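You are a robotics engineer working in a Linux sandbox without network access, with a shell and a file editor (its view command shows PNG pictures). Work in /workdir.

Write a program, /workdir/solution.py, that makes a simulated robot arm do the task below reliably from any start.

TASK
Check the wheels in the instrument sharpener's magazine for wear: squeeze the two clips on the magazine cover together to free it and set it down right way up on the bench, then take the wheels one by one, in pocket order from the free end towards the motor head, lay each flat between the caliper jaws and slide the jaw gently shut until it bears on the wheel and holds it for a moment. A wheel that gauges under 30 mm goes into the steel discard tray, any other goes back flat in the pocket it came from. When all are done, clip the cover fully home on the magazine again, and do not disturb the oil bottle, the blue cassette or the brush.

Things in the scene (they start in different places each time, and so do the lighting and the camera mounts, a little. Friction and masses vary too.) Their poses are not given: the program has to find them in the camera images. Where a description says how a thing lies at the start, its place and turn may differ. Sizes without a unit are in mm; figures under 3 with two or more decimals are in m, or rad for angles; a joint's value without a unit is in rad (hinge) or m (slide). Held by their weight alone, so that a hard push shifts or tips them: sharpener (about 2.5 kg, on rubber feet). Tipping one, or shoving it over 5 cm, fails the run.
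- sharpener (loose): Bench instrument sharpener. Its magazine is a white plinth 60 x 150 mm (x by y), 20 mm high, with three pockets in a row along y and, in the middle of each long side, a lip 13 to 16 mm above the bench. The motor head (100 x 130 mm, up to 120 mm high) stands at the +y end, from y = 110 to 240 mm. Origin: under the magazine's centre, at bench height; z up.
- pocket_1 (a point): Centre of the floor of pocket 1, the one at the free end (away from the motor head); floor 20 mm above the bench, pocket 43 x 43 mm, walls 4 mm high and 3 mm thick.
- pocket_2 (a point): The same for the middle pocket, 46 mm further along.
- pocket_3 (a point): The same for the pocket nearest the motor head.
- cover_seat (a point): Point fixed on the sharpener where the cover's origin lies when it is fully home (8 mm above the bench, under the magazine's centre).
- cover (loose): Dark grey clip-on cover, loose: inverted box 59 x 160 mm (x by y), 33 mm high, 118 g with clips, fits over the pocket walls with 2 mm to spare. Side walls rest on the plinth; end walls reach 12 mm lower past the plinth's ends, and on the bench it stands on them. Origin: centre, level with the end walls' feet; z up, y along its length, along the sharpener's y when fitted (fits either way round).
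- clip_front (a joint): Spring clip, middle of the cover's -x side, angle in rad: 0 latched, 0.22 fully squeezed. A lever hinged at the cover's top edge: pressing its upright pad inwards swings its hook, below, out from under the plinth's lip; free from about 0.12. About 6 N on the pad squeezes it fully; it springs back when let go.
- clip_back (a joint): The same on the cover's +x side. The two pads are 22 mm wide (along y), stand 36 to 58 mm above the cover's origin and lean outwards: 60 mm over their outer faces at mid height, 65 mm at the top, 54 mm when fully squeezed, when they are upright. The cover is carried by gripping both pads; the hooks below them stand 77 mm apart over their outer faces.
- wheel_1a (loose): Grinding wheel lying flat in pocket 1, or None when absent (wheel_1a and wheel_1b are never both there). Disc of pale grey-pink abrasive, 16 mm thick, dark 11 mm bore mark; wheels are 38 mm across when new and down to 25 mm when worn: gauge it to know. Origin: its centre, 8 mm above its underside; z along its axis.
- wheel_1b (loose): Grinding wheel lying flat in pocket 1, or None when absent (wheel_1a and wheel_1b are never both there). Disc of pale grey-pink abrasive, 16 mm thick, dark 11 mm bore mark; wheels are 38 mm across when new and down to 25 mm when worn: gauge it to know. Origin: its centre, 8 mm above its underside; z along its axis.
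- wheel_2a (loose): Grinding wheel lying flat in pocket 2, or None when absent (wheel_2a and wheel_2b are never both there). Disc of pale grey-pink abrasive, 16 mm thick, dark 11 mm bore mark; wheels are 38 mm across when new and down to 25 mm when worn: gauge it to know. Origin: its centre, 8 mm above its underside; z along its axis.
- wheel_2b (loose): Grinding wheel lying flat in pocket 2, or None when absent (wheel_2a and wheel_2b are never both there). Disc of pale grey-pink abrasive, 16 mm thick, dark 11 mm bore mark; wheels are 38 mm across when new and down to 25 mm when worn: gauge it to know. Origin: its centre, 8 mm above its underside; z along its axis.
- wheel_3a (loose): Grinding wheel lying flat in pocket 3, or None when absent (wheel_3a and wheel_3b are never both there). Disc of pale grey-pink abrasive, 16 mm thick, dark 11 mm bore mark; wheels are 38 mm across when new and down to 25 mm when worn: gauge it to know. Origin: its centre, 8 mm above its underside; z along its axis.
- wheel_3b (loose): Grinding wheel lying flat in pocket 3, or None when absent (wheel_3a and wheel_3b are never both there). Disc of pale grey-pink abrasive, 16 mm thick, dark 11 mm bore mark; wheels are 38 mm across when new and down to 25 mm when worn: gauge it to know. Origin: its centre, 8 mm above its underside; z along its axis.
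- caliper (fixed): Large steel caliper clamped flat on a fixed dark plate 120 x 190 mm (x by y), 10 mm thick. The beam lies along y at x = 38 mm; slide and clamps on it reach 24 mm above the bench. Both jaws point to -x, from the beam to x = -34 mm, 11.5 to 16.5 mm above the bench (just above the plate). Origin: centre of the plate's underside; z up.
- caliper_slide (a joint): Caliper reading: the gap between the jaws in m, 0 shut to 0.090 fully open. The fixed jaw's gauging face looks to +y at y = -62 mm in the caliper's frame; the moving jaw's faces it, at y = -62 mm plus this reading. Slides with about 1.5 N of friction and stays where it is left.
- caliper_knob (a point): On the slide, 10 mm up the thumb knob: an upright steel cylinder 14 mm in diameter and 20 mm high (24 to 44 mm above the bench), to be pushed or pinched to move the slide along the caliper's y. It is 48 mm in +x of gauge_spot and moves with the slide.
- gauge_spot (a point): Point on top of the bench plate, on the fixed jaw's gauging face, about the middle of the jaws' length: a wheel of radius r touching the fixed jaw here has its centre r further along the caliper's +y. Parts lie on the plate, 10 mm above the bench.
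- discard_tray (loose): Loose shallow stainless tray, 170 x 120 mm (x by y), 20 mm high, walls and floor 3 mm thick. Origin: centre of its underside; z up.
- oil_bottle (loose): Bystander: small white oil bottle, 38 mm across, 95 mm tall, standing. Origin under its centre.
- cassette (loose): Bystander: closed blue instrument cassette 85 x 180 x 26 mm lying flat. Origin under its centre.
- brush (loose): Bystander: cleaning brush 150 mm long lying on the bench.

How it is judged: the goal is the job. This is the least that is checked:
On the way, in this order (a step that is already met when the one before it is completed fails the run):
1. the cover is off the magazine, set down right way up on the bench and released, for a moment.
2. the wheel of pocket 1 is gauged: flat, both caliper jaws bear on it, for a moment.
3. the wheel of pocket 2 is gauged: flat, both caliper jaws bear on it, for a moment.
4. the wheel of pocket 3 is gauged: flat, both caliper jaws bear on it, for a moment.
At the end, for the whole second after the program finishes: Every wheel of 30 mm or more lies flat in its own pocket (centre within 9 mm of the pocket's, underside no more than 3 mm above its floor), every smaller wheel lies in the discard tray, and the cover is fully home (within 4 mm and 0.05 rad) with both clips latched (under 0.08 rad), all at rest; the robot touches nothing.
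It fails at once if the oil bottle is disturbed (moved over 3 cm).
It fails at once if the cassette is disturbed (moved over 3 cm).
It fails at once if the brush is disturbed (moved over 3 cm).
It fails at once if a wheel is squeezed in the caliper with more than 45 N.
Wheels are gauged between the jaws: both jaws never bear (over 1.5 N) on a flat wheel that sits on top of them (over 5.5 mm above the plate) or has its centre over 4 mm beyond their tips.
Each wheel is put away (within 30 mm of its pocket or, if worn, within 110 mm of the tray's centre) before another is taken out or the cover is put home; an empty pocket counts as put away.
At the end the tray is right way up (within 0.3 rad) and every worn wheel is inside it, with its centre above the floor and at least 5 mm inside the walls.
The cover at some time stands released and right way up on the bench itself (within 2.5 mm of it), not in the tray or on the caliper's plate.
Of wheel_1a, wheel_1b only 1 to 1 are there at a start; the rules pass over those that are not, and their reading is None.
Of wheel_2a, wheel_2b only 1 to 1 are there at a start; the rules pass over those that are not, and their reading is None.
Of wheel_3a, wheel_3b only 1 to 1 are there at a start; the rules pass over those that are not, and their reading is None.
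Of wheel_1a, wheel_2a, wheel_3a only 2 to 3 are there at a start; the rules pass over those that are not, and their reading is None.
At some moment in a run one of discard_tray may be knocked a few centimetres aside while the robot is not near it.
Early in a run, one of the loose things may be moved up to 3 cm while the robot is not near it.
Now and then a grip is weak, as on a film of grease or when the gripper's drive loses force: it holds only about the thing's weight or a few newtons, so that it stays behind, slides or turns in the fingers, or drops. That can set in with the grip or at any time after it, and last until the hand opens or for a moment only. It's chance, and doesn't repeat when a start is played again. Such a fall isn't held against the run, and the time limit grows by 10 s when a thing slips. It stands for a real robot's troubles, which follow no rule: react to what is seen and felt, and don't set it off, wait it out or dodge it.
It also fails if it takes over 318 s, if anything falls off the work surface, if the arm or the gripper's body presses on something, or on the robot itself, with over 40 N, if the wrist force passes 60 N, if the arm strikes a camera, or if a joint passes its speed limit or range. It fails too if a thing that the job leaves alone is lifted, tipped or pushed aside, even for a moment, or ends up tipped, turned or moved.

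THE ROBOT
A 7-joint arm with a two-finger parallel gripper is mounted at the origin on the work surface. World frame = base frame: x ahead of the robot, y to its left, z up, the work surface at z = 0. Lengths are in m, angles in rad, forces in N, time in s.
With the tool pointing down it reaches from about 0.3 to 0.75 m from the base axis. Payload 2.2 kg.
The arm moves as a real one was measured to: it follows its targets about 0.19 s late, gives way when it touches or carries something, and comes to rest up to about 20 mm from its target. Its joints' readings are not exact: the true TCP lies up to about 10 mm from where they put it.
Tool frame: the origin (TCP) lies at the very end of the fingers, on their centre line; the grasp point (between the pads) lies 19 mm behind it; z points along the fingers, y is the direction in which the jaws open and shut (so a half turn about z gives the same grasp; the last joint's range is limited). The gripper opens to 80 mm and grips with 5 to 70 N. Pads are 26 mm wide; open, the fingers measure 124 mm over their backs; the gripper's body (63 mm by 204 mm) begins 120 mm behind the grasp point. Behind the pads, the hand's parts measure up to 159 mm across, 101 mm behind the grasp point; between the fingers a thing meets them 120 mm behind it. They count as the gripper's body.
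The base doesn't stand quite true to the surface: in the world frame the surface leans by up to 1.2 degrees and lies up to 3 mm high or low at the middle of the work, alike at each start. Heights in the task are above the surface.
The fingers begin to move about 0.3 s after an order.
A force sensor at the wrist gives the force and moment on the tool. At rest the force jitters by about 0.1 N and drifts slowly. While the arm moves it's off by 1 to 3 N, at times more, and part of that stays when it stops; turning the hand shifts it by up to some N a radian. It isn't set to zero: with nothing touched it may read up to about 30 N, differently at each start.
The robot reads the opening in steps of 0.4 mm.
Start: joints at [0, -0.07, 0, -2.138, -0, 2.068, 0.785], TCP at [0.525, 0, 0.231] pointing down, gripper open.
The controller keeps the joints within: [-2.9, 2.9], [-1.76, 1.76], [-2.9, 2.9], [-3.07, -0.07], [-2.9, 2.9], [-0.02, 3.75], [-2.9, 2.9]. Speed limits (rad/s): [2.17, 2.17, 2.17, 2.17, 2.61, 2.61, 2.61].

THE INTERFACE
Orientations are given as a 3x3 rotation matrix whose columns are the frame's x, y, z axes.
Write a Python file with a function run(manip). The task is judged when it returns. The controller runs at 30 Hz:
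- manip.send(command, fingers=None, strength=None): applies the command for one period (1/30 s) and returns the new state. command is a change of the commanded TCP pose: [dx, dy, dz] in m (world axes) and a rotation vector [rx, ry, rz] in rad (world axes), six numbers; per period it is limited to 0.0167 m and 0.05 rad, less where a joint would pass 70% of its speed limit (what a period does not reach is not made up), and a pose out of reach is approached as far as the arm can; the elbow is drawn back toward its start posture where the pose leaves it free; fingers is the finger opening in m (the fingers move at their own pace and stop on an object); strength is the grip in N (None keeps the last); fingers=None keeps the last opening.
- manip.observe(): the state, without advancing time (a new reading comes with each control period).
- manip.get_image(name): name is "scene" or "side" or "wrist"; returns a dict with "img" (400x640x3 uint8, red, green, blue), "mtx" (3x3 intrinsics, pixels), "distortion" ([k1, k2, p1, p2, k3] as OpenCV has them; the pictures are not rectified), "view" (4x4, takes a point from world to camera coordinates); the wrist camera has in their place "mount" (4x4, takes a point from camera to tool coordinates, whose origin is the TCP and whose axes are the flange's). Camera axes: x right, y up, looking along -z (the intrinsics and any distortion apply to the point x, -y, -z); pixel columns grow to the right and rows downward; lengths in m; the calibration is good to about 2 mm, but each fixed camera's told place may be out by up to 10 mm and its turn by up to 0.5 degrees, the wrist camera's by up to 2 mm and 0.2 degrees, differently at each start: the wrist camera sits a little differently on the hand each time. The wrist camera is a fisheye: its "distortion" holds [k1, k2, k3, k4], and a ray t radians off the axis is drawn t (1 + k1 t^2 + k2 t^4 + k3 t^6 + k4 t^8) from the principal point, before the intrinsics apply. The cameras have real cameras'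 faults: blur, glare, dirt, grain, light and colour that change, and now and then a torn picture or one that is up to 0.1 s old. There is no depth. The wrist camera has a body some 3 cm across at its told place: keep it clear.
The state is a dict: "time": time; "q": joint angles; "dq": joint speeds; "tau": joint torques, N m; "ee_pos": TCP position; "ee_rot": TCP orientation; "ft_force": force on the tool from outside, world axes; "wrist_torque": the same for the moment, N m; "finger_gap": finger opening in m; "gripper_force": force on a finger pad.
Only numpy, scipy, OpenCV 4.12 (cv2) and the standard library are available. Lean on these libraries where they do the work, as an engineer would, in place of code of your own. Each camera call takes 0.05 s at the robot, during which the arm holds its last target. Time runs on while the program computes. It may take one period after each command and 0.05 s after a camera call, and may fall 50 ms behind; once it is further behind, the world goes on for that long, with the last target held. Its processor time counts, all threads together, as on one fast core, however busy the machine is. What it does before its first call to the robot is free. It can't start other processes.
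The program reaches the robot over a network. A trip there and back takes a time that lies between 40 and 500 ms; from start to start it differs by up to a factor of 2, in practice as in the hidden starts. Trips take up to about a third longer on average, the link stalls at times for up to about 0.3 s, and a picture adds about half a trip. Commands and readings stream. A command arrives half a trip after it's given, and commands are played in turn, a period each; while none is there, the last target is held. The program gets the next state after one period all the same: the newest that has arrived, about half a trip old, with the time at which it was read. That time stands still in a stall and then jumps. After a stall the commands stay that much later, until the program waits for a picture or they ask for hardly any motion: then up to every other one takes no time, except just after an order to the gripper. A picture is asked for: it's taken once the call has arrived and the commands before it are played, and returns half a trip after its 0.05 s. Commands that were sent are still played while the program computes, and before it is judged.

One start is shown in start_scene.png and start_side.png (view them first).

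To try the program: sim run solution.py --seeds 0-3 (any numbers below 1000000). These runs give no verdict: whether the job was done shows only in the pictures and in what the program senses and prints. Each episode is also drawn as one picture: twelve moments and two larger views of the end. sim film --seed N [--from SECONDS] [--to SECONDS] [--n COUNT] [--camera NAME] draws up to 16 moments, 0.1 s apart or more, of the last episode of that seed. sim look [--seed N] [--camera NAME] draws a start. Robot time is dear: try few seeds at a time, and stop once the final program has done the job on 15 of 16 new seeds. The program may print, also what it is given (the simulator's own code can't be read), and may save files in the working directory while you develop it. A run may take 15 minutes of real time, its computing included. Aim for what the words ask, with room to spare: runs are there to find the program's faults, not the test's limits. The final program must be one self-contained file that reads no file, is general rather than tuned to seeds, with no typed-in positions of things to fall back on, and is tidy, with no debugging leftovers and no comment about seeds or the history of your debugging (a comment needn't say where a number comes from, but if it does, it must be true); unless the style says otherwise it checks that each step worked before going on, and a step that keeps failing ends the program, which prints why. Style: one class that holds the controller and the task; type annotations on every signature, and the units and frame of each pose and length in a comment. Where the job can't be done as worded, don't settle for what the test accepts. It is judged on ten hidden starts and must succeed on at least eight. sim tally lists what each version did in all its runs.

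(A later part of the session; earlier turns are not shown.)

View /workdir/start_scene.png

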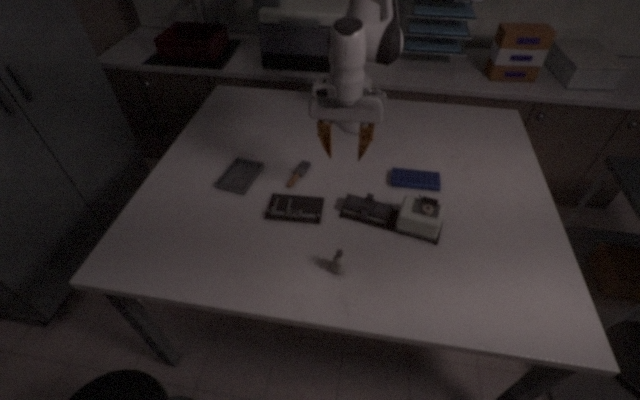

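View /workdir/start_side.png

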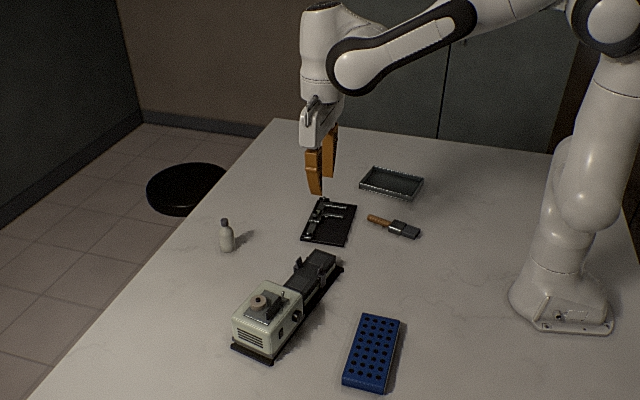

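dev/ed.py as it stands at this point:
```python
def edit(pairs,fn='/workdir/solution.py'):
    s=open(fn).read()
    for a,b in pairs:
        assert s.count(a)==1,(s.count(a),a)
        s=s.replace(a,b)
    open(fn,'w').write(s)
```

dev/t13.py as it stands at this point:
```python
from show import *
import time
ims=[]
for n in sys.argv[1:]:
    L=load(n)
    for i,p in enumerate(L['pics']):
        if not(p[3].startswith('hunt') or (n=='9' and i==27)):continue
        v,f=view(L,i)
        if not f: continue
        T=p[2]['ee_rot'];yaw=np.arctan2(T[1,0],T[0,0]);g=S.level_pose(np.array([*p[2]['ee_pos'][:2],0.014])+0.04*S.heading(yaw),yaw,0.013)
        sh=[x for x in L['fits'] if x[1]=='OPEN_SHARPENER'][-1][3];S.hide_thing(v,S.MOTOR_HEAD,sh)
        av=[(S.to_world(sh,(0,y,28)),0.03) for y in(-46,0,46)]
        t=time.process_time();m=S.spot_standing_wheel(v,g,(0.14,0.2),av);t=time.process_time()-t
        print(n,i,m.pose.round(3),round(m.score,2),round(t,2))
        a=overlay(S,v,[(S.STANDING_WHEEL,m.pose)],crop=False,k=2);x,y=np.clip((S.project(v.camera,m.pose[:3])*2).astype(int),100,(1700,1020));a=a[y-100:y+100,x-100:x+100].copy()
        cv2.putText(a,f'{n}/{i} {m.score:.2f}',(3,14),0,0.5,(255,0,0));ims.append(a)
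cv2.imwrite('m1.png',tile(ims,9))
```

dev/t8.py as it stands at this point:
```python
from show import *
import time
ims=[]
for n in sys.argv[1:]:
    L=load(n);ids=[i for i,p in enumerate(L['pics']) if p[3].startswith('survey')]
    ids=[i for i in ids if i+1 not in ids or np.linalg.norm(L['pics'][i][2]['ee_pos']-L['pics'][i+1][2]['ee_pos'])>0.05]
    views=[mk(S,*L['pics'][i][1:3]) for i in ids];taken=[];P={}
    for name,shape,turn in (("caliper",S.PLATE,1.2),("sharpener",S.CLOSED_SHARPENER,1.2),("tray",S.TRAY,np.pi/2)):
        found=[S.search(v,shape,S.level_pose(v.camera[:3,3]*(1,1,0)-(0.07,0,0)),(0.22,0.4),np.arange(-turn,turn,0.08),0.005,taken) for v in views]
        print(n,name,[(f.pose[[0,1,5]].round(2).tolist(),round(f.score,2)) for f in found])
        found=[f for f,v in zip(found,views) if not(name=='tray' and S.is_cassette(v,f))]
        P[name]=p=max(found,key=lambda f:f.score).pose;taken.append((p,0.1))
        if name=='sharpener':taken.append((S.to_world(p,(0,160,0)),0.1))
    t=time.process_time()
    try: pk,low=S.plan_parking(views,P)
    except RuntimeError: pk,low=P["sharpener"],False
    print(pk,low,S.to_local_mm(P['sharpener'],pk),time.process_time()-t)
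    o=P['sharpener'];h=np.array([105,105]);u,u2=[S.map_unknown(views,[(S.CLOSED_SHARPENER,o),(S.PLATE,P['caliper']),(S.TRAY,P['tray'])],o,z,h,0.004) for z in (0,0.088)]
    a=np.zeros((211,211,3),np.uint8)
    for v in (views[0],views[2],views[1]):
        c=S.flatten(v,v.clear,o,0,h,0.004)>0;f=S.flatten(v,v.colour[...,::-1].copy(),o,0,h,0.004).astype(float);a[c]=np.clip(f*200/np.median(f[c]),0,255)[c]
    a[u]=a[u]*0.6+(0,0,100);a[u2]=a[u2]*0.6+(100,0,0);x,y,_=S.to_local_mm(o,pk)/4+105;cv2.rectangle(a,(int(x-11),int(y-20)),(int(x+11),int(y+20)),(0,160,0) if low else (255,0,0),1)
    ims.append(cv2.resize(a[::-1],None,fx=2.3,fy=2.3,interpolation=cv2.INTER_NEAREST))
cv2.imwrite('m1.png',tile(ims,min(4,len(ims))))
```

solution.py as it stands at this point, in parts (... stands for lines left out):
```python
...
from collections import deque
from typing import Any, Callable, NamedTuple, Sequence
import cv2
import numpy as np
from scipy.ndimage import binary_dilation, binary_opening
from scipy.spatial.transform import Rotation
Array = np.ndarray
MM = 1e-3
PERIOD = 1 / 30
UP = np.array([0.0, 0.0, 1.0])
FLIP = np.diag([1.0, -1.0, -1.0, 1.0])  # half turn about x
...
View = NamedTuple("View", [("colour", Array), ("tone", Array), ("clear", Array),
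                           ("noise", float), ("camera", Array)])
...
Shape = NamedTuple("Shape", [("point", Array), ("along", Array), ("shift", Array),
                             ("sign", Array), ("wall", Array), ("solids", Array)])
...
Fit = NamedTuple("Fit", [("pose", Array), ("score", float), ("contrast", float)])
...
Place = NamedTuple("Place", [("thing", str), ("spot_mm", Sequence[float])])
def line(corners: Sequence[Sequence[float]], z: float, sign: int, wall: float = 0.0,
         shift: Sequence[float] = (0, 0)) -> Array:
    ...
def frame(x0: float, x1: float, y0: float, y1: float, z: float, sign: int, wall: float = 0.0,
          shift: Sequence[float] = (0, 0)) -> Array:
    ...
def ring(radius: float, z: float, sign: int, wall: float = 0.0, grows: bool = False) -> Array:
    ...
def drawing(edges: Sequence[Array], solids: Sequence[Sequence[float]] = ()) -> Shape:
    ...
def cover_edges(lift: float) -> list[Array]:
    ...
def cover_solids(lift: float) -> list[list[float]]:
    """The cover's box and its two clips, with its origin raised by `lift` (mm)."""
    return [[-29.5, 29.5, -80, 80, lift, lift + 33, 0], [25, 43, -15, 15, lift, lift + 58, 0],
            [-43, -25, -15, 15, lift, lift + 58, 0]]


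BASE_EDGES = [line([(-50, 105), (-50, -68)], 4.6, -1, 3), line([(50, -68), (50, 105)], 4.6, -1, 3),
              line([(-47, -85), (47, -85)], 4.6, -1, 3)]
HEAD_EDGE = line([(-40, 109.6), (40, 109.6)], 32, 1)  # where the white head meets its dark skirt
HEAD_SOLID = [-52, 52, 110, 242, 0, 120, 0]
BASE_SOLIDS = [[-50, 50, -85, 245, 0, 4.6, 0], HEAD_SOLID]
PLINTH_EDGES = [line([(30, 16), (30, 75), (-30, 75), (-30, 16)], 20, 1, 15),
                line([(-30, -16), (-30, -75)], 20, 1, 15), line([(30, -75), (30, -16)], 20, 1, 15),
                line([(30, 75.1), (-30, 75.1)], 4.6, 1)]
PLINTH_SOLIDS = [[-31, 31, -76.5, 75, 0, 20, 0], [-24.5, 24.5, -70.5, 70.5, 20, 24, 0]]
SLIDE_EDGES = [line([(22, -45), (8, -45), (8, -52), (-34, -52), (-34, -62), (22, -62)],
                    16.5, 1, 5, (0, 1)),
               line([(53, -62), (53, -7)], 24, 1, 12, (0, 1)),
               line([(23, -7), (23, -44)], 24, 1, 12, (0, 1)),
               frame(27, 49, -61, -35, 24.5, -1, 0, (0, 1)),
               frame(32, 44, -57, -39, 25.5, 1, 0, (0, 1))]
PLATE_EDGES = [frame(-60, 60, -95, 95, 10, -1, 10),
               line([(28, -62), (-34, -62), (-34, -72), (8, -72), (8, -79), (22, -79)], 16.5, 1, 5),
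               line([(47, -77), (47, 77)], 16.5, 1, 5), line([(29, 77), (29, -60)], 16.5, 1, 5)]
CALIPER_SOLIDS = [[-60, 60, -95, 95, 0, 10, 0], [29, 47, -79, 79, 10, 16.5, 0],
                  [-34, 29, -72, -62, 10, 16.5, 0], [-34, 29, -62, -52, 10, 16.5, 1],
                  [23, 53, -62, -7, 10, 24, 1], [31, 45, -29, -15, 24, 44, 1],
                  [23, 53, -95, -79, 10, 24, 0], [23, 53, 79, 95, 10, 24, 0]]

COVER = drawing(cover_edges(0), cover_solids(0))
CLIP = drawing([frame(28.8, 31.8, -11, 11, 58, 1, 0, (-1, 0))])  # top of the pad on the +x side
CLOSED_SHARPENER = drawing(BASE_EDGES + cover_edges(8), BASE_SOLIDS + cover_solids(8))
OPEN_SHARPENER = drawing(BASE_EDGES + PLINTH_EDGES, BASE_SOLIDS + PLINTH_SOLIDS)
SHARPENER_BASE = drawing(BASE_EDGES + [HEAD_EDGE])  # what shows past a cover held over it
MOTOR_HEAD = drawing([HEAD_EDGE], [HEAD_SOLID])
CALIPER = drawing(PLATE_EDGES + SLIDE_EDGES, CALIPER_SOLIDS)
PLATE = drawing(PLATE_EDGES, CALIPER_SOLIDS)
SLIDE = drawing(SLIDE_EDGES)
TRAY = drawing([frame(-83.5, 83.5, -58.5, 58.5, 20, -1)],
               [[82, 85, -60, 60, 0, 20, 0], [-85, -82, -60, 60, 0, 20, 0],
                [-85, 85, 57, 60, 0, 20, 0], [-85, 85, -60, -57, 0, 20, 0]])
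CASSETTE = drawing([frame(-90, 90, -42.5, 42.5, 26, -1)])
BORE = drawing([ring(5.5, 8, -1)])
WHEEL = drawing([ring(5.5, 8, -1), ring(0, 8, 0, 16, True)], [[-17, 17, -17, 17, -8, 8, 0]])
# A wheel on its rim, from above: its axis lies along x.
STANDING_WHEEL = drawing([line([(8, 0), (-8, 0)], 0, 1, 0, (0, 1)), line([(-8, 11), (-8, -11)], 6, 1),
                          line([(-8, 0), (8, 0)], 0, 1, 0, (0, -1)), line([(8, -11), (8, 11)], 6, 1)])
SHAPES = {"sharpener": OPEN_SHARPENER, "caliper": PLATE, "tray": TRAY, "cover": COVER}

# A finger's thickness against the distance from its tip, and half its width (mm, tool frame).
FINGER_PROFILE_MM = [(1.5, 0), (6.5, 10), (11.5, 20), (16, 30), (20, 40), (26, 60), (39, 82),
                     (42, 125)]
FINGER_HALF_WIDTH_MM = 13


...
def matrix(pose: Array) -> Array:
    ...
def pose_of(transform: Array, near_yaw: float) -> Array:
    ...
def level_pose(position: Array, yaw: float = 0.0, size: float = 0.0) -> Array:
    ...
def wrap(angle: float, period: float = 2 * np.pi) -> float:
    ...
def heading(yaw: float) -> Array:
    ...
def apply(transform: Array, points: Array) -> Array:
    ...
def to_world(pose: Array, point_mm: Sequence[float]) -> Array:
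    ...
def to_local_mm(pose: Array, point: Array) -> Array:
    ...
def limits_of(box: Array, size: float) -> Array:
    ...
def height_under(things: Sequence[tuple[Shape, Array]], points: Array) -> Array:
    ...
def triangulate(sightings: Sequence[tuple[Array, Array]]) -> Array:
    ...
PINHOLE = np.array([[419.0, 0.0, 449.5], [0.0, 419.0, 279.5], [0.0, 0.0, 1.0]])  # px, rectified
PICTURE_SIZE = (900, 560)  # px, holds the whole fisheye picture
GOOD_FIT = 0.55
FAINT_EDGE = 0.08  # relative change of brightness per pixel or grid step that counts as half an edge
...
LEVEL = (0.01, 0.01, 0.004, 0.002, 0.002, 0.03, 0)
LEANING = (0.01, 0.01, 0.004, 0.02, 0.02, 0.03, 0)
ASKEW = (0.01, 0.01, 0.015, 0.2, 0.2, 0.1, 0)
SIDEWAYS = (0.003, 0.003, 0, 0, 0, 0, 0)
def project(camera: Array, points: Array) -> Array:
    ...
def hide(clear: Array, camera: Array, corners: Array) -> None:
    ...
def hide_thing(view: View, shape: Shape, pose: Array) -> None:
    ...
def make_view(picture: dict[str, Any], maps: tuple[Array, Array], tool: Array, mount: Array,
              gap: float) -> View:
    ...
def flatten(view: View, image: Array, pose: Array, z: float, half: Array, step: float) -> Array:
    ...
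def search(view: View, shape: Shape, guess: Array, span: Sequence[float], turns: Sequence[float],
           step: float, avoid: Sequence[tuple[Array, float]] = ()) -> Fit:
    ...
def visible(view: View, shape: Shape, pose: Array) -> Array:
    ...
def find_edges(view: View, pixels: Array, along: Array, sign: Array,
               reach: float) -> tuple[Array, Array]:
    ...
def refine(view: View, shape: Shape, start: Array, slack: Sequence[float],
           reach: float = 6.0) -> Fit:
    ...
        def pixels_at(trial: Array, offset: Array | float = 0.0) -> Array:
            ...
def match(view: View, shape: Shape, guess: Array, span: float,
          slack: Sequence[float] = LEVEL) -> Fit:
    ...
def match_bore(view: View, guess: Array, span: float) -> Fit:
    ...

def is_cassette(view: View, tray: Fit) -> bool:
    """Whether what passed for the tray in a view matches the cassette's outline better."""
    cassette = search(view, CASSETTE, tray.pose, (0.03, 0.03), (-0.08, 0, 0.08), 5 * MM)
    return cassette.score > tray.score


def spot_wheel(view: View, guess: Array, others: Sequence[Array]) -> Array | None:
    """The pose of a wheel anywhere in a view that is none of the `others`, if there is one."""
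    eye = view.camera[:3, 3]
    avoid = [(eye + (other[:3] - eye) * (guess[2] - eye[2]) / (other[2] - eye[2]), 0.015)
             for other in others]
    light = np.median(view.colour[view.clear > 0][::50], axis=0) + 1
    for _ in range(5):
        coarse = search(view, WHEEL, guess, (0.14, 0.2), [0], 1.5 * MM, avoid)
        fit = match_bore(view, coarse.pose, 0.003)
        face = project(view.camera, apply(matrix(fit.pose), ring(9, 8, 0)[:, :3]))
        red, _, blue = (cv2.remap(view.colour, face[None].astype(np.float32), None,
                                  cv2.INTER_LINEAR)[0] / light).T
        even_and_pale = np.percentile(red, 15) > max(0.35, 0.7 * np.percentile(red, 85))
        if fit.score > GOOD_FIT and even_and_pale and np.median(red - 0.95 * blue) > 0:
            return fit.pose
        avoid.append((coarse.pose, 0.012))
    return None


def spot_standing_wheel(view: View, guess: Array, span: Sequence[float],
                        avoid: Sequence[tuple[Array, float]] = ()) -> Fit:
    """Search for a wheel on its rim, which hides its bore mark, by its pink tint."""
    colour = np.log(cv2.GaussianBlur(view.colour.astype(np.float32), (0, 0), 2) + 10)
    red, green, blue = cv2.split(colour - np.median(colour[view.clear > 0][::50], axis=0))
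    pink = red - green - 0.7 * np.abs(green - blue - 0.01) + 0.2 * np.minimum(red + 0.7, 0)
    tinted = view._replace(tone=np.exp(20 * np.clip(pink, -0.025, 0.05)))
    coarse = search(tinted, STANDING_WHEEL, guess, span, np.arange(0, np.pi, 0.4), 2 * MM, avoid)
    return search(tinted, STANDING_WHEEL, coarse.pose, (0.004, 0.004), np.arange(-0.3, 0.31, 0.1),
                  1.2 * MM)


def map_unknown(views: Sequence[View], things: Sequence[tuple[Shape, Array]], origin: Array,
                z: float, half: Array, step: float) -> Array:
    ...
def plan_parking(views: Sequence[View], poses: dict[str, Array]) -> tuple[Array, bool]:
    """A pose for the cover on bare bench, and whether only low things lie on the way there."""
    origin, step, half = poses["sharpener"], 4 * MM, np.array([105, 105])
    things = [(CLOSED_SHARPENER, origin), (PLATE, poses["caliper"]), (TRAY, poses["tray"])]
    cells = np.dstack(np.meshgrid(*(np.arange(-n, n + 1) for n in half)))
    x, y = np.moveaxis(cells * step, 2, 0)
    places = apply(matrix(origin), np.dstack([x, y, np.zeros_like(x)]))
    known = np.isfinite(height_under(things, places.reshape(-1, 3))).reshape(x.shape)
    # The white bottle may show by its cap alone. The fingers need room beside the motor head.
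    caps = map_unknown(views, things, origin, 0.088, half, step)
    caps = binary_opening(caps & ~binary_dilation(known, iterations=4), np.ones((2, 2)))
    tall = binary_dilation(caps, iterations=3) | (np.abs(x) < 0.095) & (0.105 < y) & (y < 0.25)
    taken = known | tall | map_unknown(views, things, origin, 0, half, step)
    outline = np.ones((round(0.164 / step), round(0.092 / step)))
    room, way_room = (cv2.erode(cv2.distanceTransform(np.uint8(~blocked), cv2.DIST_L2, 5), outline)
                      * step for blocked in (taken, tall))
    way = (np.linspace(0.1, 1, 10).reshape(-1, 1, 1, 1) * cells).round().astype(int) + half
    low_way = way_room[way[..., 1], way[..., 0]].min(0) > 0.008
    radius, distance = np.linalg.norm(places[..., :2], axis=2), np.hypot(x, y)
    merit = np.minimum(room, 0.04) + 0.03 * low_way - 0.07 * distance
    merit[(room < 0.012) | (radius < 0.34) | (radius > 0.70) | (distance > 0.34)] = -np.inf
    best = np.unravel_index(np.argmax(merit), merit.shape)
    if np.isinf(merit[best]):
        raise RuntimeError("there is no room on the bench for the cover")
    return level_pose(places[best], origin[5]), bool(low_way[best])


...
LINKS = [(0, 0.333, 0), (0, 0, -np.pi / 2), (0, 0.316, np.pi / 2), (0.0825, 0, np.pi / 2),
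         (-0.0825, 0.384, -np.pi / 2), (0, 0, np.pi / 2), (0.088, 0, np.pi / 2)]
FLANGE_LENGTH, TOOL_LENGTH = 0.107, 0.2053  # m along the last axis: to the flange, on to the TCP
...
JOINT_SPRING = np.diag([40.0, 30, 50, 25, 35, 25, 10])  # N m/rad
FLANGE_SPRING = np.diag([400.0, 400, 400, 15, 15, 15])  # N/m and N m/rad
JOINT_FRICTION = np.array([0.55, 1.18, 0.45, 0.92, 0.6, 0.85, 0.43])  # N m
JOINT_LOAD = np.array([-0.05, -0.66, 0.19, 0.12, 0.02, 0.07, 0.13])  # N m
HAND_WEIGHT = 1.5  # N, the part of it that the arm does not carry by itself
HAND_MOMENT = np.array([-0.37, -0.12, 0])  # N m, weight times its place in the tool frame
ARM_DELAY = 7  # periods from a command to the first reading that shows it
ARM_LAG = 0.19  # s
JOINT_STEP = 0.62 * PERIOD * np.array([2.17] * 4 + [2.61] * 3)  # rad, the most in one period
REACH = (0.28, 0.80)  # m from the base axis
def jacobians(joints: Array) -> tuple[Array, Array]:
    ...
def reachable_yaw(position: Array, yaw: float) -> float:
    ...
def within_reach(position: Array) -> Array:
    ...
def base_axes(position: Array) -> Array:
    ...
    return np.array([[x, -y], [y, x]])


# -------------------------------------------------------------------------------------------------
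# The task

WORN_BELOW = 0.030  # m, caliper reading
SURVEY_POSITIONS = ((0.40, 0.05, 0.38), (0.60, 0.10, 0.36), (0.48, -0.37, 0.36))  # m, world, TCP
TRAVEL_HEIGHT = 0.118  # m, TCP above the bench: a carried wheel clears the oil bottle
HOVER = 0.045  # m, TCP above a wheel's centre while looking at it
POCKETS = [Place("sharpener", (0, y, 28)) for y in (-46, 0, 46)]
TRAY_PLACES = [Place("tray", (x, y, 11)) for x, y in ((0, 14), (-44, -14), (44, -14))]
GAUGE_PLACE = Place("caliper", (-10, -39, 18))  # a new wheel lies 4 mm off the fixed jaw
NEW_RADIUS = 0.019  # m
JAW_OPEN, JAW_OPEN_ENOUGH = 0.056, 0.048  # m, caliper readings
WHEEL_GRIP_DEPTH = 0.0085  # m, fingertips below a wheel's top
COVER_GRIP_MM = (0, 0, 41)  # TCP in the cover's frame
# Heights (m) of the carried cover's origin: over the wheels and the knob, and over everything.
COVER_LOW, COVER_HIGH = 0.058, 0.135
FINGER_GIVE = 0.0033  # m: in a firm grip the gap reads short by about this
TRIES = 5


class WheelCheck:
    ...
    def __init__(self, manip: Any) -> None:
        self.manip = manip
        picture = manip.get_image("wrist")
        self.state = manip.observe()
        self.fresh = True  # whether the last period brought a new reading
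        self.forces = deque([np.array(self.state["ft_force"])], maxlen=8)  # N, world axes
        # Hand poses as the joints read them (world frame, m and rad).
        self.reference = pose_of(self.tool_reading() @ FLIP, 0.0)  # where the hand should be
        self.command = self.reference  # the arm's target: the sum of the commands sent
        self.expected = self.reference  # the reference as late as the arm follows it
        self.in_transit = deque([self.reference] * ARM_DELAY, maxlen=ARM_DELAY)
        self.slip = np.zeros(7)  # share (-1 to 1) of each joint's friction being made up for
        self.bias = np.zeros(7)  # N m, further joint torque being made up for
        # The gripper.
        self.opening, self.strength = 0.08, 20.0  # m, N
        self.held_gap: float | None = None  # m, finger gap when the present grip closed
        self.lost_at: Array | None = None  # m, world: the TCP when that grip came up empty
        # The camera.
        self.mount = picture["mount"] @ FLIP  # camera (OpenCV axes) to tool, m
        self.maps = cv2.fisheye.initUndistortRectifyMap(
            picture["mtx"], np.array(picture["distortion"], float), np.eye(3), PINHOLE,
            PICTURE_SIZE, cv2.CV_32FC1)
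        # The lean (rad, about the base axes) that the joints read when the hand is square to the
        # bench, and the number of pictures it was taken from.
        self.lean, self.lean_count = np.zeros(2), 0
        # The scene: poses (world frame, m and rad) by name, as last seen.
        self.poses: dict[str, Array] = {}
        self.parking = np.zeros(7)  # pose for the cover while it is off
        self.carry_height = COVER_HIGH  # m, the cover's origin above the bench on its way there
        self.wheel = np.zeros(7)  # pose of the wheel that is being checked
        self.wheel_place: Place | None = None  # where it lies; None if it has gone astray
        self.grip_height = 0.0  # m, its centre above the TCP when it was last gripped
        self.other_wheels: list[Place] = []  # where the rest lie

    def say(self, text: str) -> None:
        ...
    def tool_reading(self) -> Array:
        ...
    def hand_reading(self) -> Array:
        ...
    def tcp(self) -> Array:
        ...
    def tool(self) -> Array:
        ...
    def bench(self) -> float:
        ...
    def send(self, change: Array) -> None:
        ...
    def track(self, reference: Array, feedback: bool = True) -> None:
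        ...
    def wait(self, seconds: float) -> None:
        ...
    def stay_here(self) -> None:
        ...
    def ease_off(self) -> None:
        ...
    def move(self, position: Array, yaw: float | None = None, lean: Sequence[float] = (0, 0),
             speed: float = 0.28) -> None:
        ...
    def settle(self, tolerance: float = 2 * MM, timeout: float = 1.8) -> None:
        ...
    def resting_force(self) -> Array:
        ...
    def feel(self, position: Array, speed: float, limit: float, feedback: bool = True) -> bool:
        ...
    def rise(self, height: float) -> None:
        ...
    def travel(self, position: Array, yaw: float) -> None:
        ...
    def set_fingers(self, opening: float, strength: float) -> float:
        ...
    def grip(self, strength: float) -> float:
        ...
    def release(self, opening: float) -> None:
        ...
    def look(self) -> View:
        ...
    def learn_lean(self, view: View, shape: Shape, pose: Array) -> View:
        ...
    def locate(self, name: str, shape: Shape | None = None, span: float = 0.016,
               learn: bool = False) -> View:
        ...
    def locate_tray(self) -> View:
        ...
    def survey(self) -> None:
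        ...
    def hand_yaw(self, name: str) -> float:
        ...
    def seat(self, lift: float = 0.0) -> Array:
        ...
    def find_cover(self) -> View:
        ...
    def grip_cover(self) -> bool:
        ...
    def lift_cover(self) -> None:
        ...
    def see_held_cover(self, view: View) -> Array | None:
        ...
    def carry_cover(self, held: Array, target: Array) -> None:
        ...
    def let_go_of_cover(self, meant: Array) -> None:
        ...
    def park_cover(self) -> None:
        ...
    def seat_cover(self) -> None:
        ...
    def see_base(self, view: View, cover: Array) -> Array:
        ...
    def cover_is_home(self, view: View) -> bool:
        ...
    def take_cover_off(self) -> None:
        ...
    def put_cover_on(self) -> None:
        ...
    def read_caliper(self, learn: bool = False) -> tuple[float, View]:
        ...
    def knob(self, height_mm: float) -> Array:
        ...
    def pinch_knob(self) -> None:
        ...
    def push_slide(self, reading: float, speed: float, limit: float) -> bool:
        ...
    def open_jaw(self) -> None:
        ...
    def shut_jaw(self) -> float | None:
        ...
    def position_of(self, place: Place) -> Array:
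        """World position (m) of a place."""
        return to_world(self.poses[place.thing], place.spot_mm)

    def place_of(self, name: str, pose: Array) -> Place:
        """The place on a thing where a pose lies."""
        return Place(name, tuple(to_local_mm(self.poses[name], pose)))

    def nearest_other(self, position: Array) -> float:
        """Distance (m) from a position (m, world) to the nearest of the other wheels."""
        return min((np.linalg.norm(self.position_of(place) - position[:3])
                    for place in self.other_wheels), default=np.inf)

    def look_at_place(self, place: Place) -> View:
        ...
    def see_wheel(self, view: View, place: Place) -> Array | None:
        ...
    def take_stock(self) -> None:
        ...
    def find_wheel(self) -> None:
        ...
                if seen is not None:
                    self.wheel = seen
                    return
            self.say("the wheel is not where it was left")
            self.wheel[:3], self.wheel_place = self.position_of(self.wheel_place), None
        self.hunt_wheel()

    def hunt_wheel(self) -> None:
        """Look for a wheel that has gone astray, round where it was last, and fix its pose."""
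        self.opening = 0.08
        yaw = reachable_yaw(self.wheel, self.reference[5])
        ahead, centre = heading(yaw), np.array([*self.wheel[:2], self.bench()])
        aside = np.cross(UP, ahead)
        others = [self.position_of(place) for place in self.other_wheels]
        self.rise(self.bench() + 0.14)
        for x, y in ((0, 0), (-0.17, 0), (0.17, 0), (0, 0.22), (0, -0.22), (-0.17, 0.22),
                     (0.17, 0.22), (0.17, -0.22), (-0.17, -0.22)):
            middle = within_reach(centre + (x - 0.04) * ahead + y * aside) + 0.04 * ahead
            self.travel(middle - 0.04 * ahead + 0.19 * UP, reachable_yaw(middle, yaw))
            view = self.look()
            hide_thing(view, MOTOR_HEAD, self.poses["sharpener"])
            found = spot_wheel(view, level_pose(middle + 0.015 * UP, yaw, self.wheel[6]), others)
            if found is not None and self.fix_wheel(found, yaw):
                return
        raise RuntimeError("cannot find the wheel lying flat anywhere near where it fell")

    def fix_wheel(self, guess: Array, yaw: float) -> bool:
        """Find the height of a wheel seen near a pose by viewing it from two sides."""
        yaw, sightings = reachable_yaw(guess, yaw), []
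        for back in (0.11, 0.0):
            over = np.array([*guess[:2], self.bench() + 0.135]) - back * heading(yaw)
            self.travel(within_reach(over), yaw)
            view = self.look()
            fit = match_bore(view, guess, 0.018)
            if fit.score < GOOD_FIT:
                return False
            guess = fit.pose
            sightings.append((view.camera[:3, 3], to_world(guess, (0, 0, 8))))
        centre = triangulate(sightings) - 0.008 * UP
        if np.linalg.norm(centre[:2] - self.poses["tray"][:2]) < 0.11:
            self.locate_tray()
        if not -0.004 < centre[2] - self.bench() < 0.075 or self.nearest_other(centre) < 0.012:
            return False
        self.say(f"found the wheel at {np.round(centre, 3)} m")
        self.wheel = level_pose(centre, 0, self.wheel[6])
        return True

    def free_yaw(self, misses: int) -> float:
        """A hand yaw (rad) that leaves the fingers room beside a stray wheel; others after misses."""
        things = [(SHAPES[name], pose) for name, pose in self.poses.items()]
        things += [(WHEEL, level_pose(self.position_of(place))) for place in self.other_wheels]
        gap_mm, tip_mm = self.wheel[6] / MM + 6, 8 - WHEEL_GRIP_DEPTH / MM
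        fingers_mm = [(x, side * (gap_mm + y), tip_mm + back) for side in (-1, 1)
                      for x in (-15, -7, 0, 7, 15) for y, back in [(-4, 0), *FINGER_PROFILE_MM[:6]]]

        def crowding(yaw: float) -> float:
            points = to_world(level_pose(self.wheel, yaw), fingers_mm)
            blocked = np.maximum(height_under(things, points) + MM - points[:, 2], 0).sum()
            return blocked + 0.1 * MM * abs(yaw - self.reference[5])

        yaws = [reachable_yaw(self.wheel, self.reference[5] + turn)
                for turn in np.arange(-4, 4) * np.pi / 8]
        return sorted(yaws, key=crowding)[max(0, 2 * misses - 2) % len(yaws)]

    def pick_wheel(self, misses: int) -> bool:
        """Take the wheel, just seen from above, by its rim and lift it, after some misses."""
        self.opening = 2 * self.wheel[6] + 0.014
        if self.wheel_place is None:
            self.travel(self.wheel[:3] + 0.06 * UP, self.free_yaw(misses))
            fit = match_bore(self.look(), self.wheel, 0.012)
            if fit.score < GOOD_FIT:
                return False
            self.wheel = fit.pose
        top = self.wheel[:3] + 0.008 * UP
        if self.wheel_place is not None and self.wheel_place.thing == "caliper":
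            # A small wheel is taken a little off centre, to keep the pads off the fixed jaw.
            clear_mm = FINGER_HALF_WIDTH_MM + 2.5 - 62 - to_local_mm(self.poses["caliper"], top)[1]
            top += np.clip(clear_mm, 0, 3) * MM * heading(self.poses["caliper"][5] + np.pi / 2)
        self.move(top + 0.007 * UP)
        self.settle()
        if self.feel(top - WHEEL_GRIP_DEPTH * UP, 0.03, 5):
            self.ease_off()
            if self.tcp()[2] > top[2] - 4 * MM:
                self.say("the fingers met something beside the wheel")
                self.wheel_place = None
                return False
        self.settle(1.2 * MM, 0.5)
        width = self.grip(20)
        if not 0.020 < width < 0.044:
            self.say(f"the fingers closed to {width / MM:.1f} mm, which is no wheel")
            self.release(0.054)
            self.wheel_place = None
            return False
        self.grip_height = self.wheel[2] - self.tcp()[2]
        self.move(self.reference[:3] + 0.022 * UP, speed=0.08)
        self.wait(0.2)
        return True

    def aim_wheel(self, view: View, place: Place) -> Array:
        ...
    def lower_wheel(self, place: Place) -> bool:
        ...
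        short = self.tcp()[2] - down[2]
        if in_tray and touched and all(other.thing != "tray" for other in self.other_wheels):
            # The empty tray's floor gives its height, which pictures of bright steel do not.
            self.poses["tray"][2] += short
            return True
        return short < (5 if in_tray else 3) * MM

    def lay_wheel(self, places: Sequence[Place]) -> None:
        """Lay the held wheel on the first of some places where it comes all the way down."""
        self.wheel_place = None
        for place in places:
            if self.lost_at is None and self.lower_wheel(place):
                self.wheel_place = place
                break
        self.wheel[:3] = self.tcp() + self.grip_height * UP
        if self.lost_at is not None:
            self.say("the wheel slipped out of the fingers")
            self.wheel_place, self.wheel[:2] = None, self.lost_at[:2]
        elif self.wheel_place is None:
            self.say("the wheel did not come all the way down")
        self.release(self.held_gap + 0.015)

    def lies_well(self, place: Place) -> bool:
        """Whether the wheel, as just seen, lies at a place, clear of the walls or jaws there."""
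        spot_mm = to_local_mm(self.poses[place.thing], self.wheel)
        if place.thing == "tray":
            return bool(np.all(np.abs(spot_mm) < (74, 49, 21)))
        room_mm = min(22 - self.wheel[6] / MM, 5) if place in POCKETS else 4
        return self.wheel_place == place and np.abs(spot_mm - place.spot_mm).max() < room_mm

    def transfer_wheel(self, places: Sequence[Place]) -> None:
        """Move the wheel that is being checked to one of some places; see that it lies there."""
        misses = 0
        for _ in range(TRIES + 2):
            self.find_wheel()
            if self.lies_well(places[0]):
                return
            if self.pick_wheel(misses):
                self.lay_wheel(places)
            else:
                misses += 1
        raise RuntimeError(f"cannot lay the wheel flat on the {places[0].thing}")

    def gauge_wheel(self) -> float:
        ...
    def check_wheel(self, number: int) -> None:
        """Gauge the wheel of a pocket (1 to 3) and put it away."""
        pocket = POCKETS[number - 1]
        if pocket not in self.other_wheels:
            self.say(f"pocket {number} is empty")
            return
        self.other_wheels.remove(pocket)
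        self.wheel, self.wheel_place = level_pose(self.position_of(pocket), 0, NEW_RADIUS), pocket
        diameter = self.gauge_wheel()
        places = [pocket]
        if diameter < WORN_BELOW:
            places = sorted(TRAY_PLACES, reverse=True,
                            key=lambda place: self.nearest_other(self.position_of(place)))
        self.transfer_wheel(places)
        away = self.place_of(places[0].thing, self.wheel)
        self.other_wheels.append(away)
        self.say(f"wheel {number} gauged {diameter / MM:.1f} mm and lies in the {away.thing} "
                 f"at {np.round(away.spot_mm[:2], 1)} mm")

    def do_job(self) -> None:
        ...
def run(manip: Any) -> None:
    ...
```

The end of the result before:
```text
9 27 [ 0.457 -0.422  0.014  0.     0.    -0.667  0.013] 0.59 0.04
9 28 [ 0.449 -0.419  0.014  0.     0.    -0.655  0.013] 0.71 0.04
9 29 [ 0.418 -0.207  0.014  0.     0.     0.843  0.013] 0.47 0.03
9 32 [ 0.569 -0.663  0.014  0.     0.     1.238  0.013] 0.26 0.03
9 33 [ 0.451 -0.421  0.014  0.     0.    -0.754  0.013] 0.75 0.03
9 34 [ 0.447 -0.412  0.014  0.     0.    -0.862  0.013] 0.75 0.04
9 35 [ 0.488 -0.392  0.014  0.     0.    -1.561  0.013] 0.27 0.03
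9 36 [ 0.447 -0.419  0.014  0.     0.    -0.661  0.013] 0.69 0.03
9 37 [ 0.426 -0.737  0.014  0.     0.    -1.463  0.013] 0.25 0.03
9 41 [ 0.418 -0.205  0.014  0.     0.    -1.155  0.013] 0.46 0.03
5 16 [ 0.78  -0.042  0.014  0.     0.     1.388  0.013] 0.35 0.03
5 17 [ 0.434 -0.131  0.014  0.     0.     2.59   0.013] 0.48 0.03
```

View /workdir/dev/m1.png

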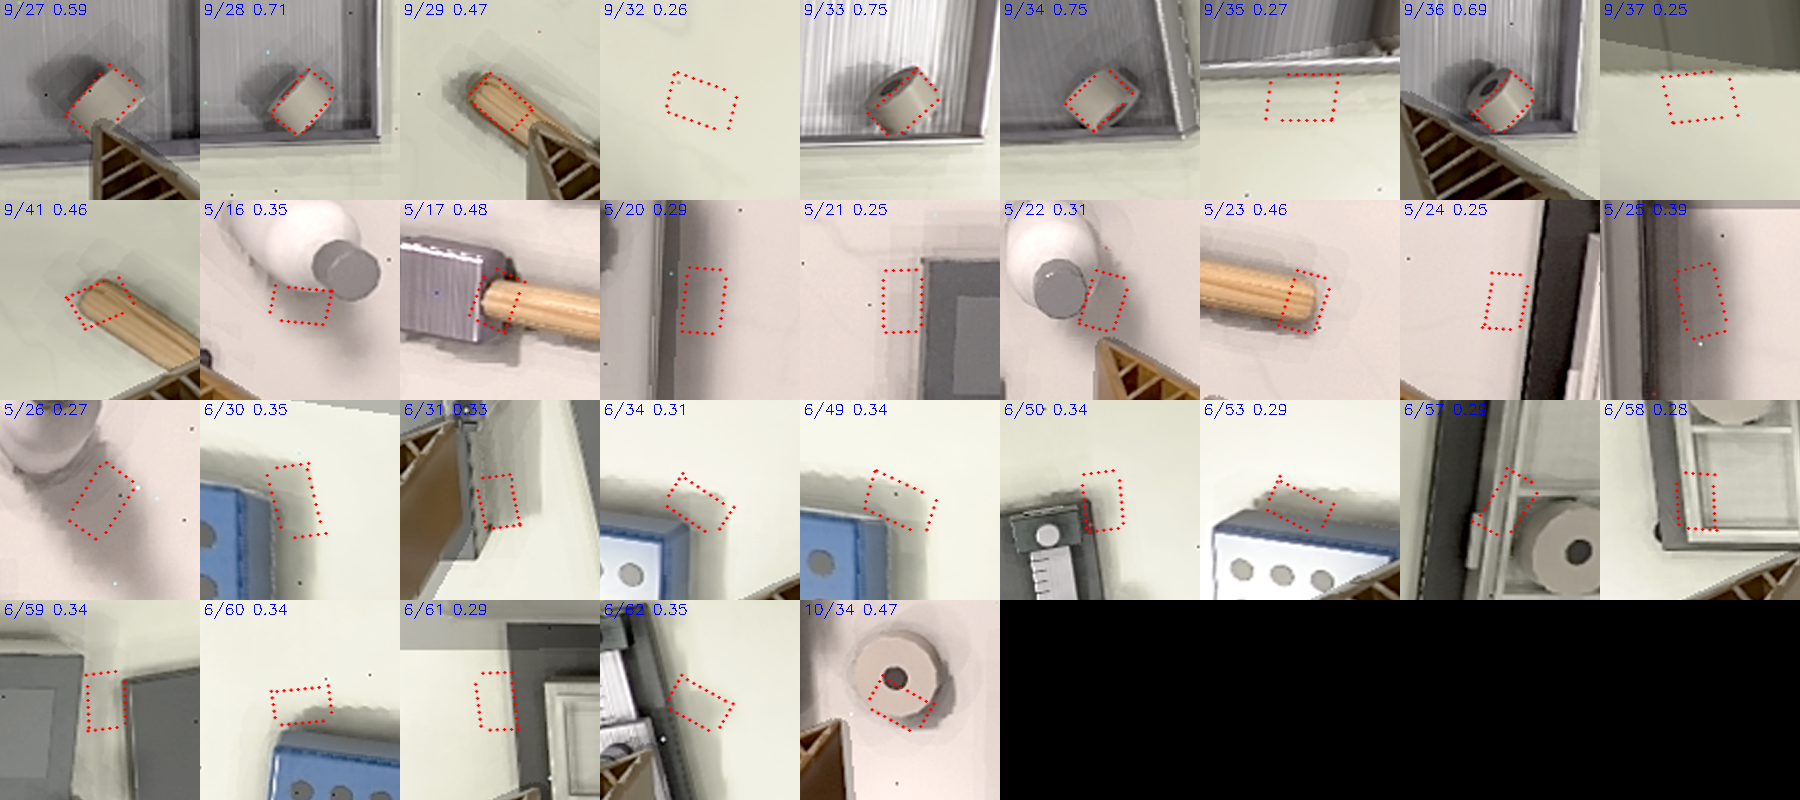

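```bash
cd /workdir/dev; python3 - <<'E'
from ed import edit
s=open('/workdir/solution.py').read()
def between(a,b): i=s.index(a);return s[i:s.index(b,i)]
edit([
(between('# A wheel on its rim, from','SHAPES = {'),'''# A wheel on its rim, from above: its axis lies along x.
STANDING_WHEEL = drawing([
    line([(8, 0), (-8, 0)], 0, 1, 0, (0, 1)), line([(-8, 11), (-8, -11)], 6, 1),
    line([(-8, 0), (8, 0)], 0, 1, 0, (0, -1)), line([(8, -11), (8, 11)], 6, 1)])
'''),
('''    tinted = view._replace(tone=np.exp(20 * np.clip(pink, -0.025, 0.05)))
''','''    wood = cv2.dilate(np.uint8((red - blue > 0.25) & (red > -0.5)), np.ones((17, 17)))
    tinted = view._replace(tone=np.exp(20 * np.clip(pink, -0.025, 0.05)), clear=view.clear & ~wood)
'''),
(between('def spot_wheel(','    light = np.median'),'''def spot_flat_wheel(view: View, guess: Array, span: Sequence[float],
                    avoid: Sequence[tuple[Array, float]]) -> Array | None:
    """The pose of a flat wheel within `span` (m) of a guess, if there is one; see `search`."""
'''),
('search(view, WHEEL, guess, (0.14, 0.2), [0], 1.5 * MM, avoid)','search(view, WHEEL, guess, span, [0], 1.5 * MM, avoid)'),
('avoid.append((coarse.pose, 0.012))','avoid = [*avoid, (coarse.pose, 0.012)]'),
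(between('    def hunt_wheel(','        yaw, sightings ='),'''    def hunt_wheel(self) -> None:
        """Look for a wheel that has gone astray, round where it was last, and fix its pose."""
        self.opening = 0.08
        yaw = reachable_yaw(self.wheel, self.reference[5])
        ahead, centre = heading(yaw), np.array([*self.wheel[:2], self.bench()])
        aside, span = np.cross(UP, ahead), (0.14, 0.2)
        self.rise(self.bench() + 0.14)
        for x, y in ((0, 0), (-0.14, 0), (0.14, 0), (0, 0.22), (0, -0.22), (-0.17, -0.22),
                     (-0.17, 0.22), (0.17, 0.22), (0.17, -0.22)):
            over = within_reach(centre + (x - 0.05) * ahead + y * aside) + 0.19 * UP
            self.travel(over, reachable_yaw(over, yaw))
            view = self.look()
            hide_thing(view, MOTOR_HEAD, self.poses["sharpener"])
            guess = level_pose(over + 0.05 * ahead - 0.175 * UP, yaw, self.wheel[6])
            eye = view.camera[:3, 3]
            others = [eye + (other - eye) * (guess[2] - eye[2]) / (other[2] - eye[2])
                      for other in map(self.position_of, self.other_wheels)]
            flat = spot_flat_wheel(view, guess, span, [(other, 0.015) for other in others])
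            if flat is not None and self.fix_flat_wheel(flat, yaw):
                return
            standing = spot_standing_wheel(view, guess, span, [(other, 0.022) for other in others])
            if standing.score > 0.4 and self.fix_standing_wheel(standing.pose, yaw):
                return
        raise RuntimeError("cannot find the wheel anywhere near where it fell")

    def accept_stray(self, pose: Array, on_rim: bool) -> bool:
        """Take a wheel found at a pose for the stray one, unless it is one of the others."""
        if np.linalg.norm(pose[:2] - self.poses["tray"][:2]) < 0.11:
            self.locate_tray()
        if not -0.004 < pose[2] - self.bench() < 0.075 or self.nearest_other(pose) < 0.015:
            return False
        self.say(f"found the wheel {'on its rim' if on_rim else 'flat'} at {np.round(pose[:3], 3)} m")
        self.wheel, self.on_rim = pose, on_rim
        return True

    def fix_standing_wheel(self, guess: Array, yaw: float) -> bool:
        """Find the pose of what seems a wheel on its rim by viewing it from straight above."""
        yaw = reachable_yaw(guess, yaw)
        over = np.array([*guess[:2], self.bench() + 0.135]) - 0.045 * heading(yaw)
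        self.travel(within_reach(over), yaw)
        view = self.look()
        guess[2] = guess[6] + max(self.bench(), height_under(self.things(), guess[None])[0])
        tinted = spot_standing_wheel(view, guess, (0.02, 0.02))
        outline = STANDING_WHEEL._replace(sign=0 * STANDING_WHEEL.sign)
        fit = refine(view, outline, tinted.pose, (0.003, 0.003, 0, 0, 0, 0.2, 0.001), 4)
        return tinted.score > 0.4 and fit.score > 0.4 and self.accept_stray(fit.pose, True)

    def fix_flat_wheel(self, guess: Array, yaw: float) -> bool:
        """Find the height of a wheel seen near a pose by viewing it from two sides."""
'''),
(between('        centre = triangulate(sightings)','    def free_yaw'),'''        centre = triangulate(sightings) - 0.008 * UP
        return self.accept_stray(level_pose(centre, 0, guess[6]), False)

'''),
('''        things = [(SHAPES[name], pose) for name, pose in self.poses.items()]
        things += [(WHEEL, level_pose(self.position_of(place))) for place in self.other_wheels]
''','''        things = self.things()
'''),
('''    def nearest_other(''','''    def things(self) -> list[tuple[Shape, Array]]:
        """The shapes and poses of all that is known, but for the wheel that is being checked."""
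        return ([(SHAPES[name], pose) for name, pose in self.poses.items()]
                + [(WHEEL, level_pose(self.position_of(place))) for place in self.other_wheels])

    def nearest_other('''),
(between('    def pick_wheel(','        self.settle(1.2 * MM, 0.5)'),'''    def pick_wheel(self, misses: int) -> bool:
        """Take the wheel, just seen from above, by its rim and lift it, after some misses."""
        self.opening = 2 * self.wheel[6] + 0.014
        if self.on_rim:
            yaw = self.reference[5] + wrap(self.wheel[5] - self.reference[5], np.pi)
            self.travel(self.wheel[:3] + 0.06 * UP, reachable_yaw(self.wheel, yaw))
        elif self.wheel_place is None:
            self.travel(self.wheel[:3] + 0.06 * UP, self.free_yaw(misses))
            fit = match_bore(self.look(), self.wheel, 0.012)
            if fit.score < GOOD_FIT:
                return False
            self.wheel = fit.pose
        top = self.wheel[:3] + (self.wheel[6] if self.on_rim else 0.008) * UP
        depth = WHEEL_GRIP_DEPTH + self.on_rim * (self.wheel[6] - 0.002)
        if self.wheel_place is not None and self.wheel_place.thing == "caliper":
            # A small wheel is taken a little off centre, to keep the pads off the fixed jaw.
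            clear_mm = FINGER_HALF_WIDTH_MM + 2.5 - 62 - to_local_mm(self.poses["caliper"], top)[1]
            top += np.clip(clear_mm, 0, 3) * MM * heading(self.poses["caliper"][5] + np.pi / 2)
        self.move(top + 0.007 * UP)
        self.settle()
        if self.feel(top - depth * UP, 0.03, 5):
            self.ease_off()
            if self.tcp()[2] > top[2] - depth / 2:
                self.say("the fingers met something beside the wheel")
                self.wheel_place = None
                return False
'''),
('''        if not 0.020 < width < 0.044:''','''        if not (0.014 if self.on_rim else 0.020) < width < 0.044:'''),
('''        self.grip_height = self.wheel[2] - self.tcp()[2]
''','''        self.grip_height = self.wheel[2] - self.tcp()[2]
        self.wheel[6] = np.clip(width / 2 + MM, 0.0125, self.wheel[6])
'''),
(between('    def lay_wheel(','    def lies_well('),'''    def let_go_of_wheel(self, place: Place | None) -> None:
        """Open the hand, and note the wheel at a place, or as astray if it is at none."""
        self.wheel_place, self.on_rim = place, False
        self.wheel[:3] = self.tcp()
        if self.lost_at is not None:
            self.say("the wheel slipped out of the fingers")
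            self.wheel_place, self.wheel[:3] = None, self.lost_at
        self.release(self.held_gap + 0.015)

    def lay_wheel(self, places: Sequence[Place]) -> None:
        """Lay the held wheel on the first of some places where it comes all the way down."""
        for place in places:
            if self.lost_at is None and self.lower_wheel(place):
                self.let_go_of_wheel(place)
                return
        if self.lost_at is None:
            self.say("the wheel did not come all the way down")
        self.let_go_of_wheel(None)

    def tip_wheel(self) -> None:
        """Set a wheel that is held upright down on the caliper's plate aslant, to fall flat."""
        caliper = self.poses["caliper"]
        spot = to_world(caliper, (-22, 62, 10))
        yaw = reachable_yaw(spot, caliper[5] + np.pi / 2)
        self.travel(spot + 0.07 * UP, yaw)
        if self.lost_at is None:
            self.move(spot + 0.035 * UP, lean=TIPPING_LEAN * heading(yaw - np.pi / 2)[:2])
            self.settle(5 * MM)
            self.feel(spot, 0.02, 3.5)
            self.ease_off()
        self.let_go_of_wheel(None)
        self.rise(self.tcp()[2] + 0.05)
        self.move(self.reference[:3] + 0.03 * UP)

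'''),
('''            if self.pick_wheel(misses):
                self.lay_wheel(places)
            else:
                misses += 1
''','''            if not self.pick_wheel(misses):
                misses += 1
            elif self.on_rim:
                self.tip_wheel()
            else:
                self.lay_wheel(places)
'''),
('''(74, 49, 21)''','''(76, 51, 21)'''),
('''        self.wheel, self.wheel_place = level_pose(self.position_of(pocket), 0, NEW_RADIUS), pocket
''','''        self.wheel = level_pose(self.position_of(pocket), 0, NEW_RADIUS)
        self.wheel_place, self.on_rim = pocket, False
'''),
('''        self.grip_height = 0.0''','''        self.on_rim = False  # whether it was found standing
        self.grip_height = 0.0'''),
('COVER_GRIP_MM = ','TIPPING_LEAN = 0.75  # rad; the smallest wheel falls flat from 0.57\nCOVER_GRIP_MM = '),
# parking
('((0.40, 0.05, 0.38), (0.60, 0.10, 0.36), (0.48, -0.37, 0.36))  # m, world, TCP','''((0.33, 0.02, 0.38), (0.47, 0.24, 0.37), (0.61, 0.04, 0.36),
                    (0.48, -0.37, 0.36))  # m, world, TCP'''),
('np.array([105, 105])','np.array([125, 125])'),
('''    merit = np.minimum(room, 0.04) + 0.03 * low_way - 0.07 * distance
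    merit[(room < 0.012) | (radius < 0.34) | (radius > 0.70) | (distance > 0.34)] = -np.inf
''','''    merit = np.minimum(room, 0.04) + 0.015 * low_way - 0.04 * distance
    merit[(room < 0.012) | (radius < 0.33) | (radius > 0.72) | (distance > 0.42)] = -np.inf
'''),
])
E
sed -i 's/h=np.array(\[105,105\])/h=np.array([125,125])/; s/(211,211,3)/(251,251,3)/; s/4+105/4+125/; s/for v in (views\[0\],views\[2\],views\[1\])/for v in views[::-1]/; s/fx=2.3,fy=2.3/fx=1.95,fy=1.95/' t8.py; python3 t13.py 9 5 6 10 | awk '{print $1,$2,$(NF-1)}' | xargs; python3 t8.py 2 3 8 7 6 5 | grep -v '\[(\['; sed -n '/def carry_cover/,/def see_base/p' ../solution.py
```

```text
9 27 0.59 9 28 0.71 9 29 0.23 9 32 0.26 9 33 0.75 9 34 0.75 9 35 0.27 9 36 0.69 9 37 0.25 9 41 0.33 5 16 0.35 5 17 0.42 5 20 0.29 5 21 0.25 5 22 0.32 5 23 0.41 5 24 0.25 5 25 0.39 5 26 0.27 6 30 0.35 6 31 0.33 6 34 0.31 6 49 0.34 6 50 0.34 6 53 0.29 6 57 0.29 6 58 0.28 6 59 0.34 6 60 0.34 6 61 0.29 6 62 0.35 10 34 0.47
[0.5095 0.0591 0.     0.     0.     0.08   0.    ] True [-132. -136.    0.] 0.212383722
[ 0.6804 -0.1991  0.      0.      0.     -0.16    0.    ] True [  96. -216.    0.] 0.20361072999999985
[ 0.6934 -0.1305  0.      0.      0.     -0.08    0.    ] True [  68. -180.    0.] 0.1973002629999998
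[ 0.5598 -0.2707  0.      0.      0.      0.      0.    ] True [ -80. -400.    0.] 0.22619712599999975
[ 0.4513  0.0113  0.      0.      0.     -0.16    0.    ] True [-120. -220.    0.] 0.1875622960000003
[ 0.4915  0.0162  0.      0.      0.     -0.08    0.    ] True [-132.  -84.    0.] 0.19092714400000066
    def carry_cover(self, held: Array, target: Array) -> None:
        """Move the hand so that the cover, just seen at pose `held`, comes to pose `target`."""
        target = level_pose(target, held[5] + wrap(target[5] - held[5], np.pi))
        hand = pose_of(matrix(target) @ np.linalg.inv(matrix(held)) @ self.tool() @ FLIP,
                       self.reference[5])
        self.move(hand[:3], hand[5], hand[3:5], speed=0.15)

    def let_go_of_cover(self, meant: Array) -> None:
        """Open the hand, and note the cover at the pose `meant` or under the place where it fell."""
        if self.lost_at is not None:
            self.say("the cover slipped out of the fingers")
            meant = level_pose([*self.lost_at[:2], self.bench()], meant[5])
        self.poses["cover"] = meant
        self.release(0.08)

    def park_cover(self) -> None:
        """Stand the cover, which is in the hand, on the bench."""
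        held = self.see_held_cover(self.look())
        if held is not None:
            centred = self.tool()
            self.carry_cover(held, self.parking + [0, 0, self.carry_height, 0, 0, 0, 0])
            # The fingers centre the cover, so what it seems off centre is the camera's error.
            self.mount[1, 3] -= apply(np.linalg.inv(centred), held[:3])[1]
            self.move(self.reference[:3] - (self.carry_height - 0.018) * UP)
        elif self.lost_at is None:
            self.say("the cover has shifted in the fingers")
            self.rise(self.tcp()[2] + 0.02)
            self.move(np.array([*self.parking[:2], self.reference[2]]), self.hand_yaw("sharpener"),
                      speed=0.1)
        if self.lost_at is None:
            self.settle(3 * MM)
            self.feel(np.array([*self.reference[:2], self.parking[2] + 0.027]), 0.02, 3.5)
            self.ease_off()
        self.let_go_of_cover(self.parking)

    def seat_cover(self) -> None:
        """Lower the cover, which is in the hand, over the magazine and let its clips go."""
        for lift in (self.carry_height - 0.008, 0.020, 0.019, 0.019, 0.019):
            view = self.look()
            held = self.see_held_cover(view)
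            if held is None:
                self.lift_cover()
                self.park_cover()
                return
            if lift < 0.03:
                self.poses["sharpener"] = self.see_base(view, held)
                ends = to_local_mm(self.seat(), to_world(held, [(0, -80, 0), (0, 80, 0)]))
                self.say(f"DBG ends {np.round(ends, 1).tolist()}")
                if (np.abs(ends[:, 0]).max() < 0.8 and abs(ends[:, 1].sum()) < 1.6
                        and ends[:, 2].max() < 25):
                    break
            self.carry_cover(held, self.seat(lift))
            self.settle(0.8 * MM)
        self.feel(self.reference[:3] - 0.028 * UP, 0.016, 4)
        self.ease_off()
        self.let_go_of_cover(self.seat())

    def see_base(self, view: View, cover: Array) -> Array:
```

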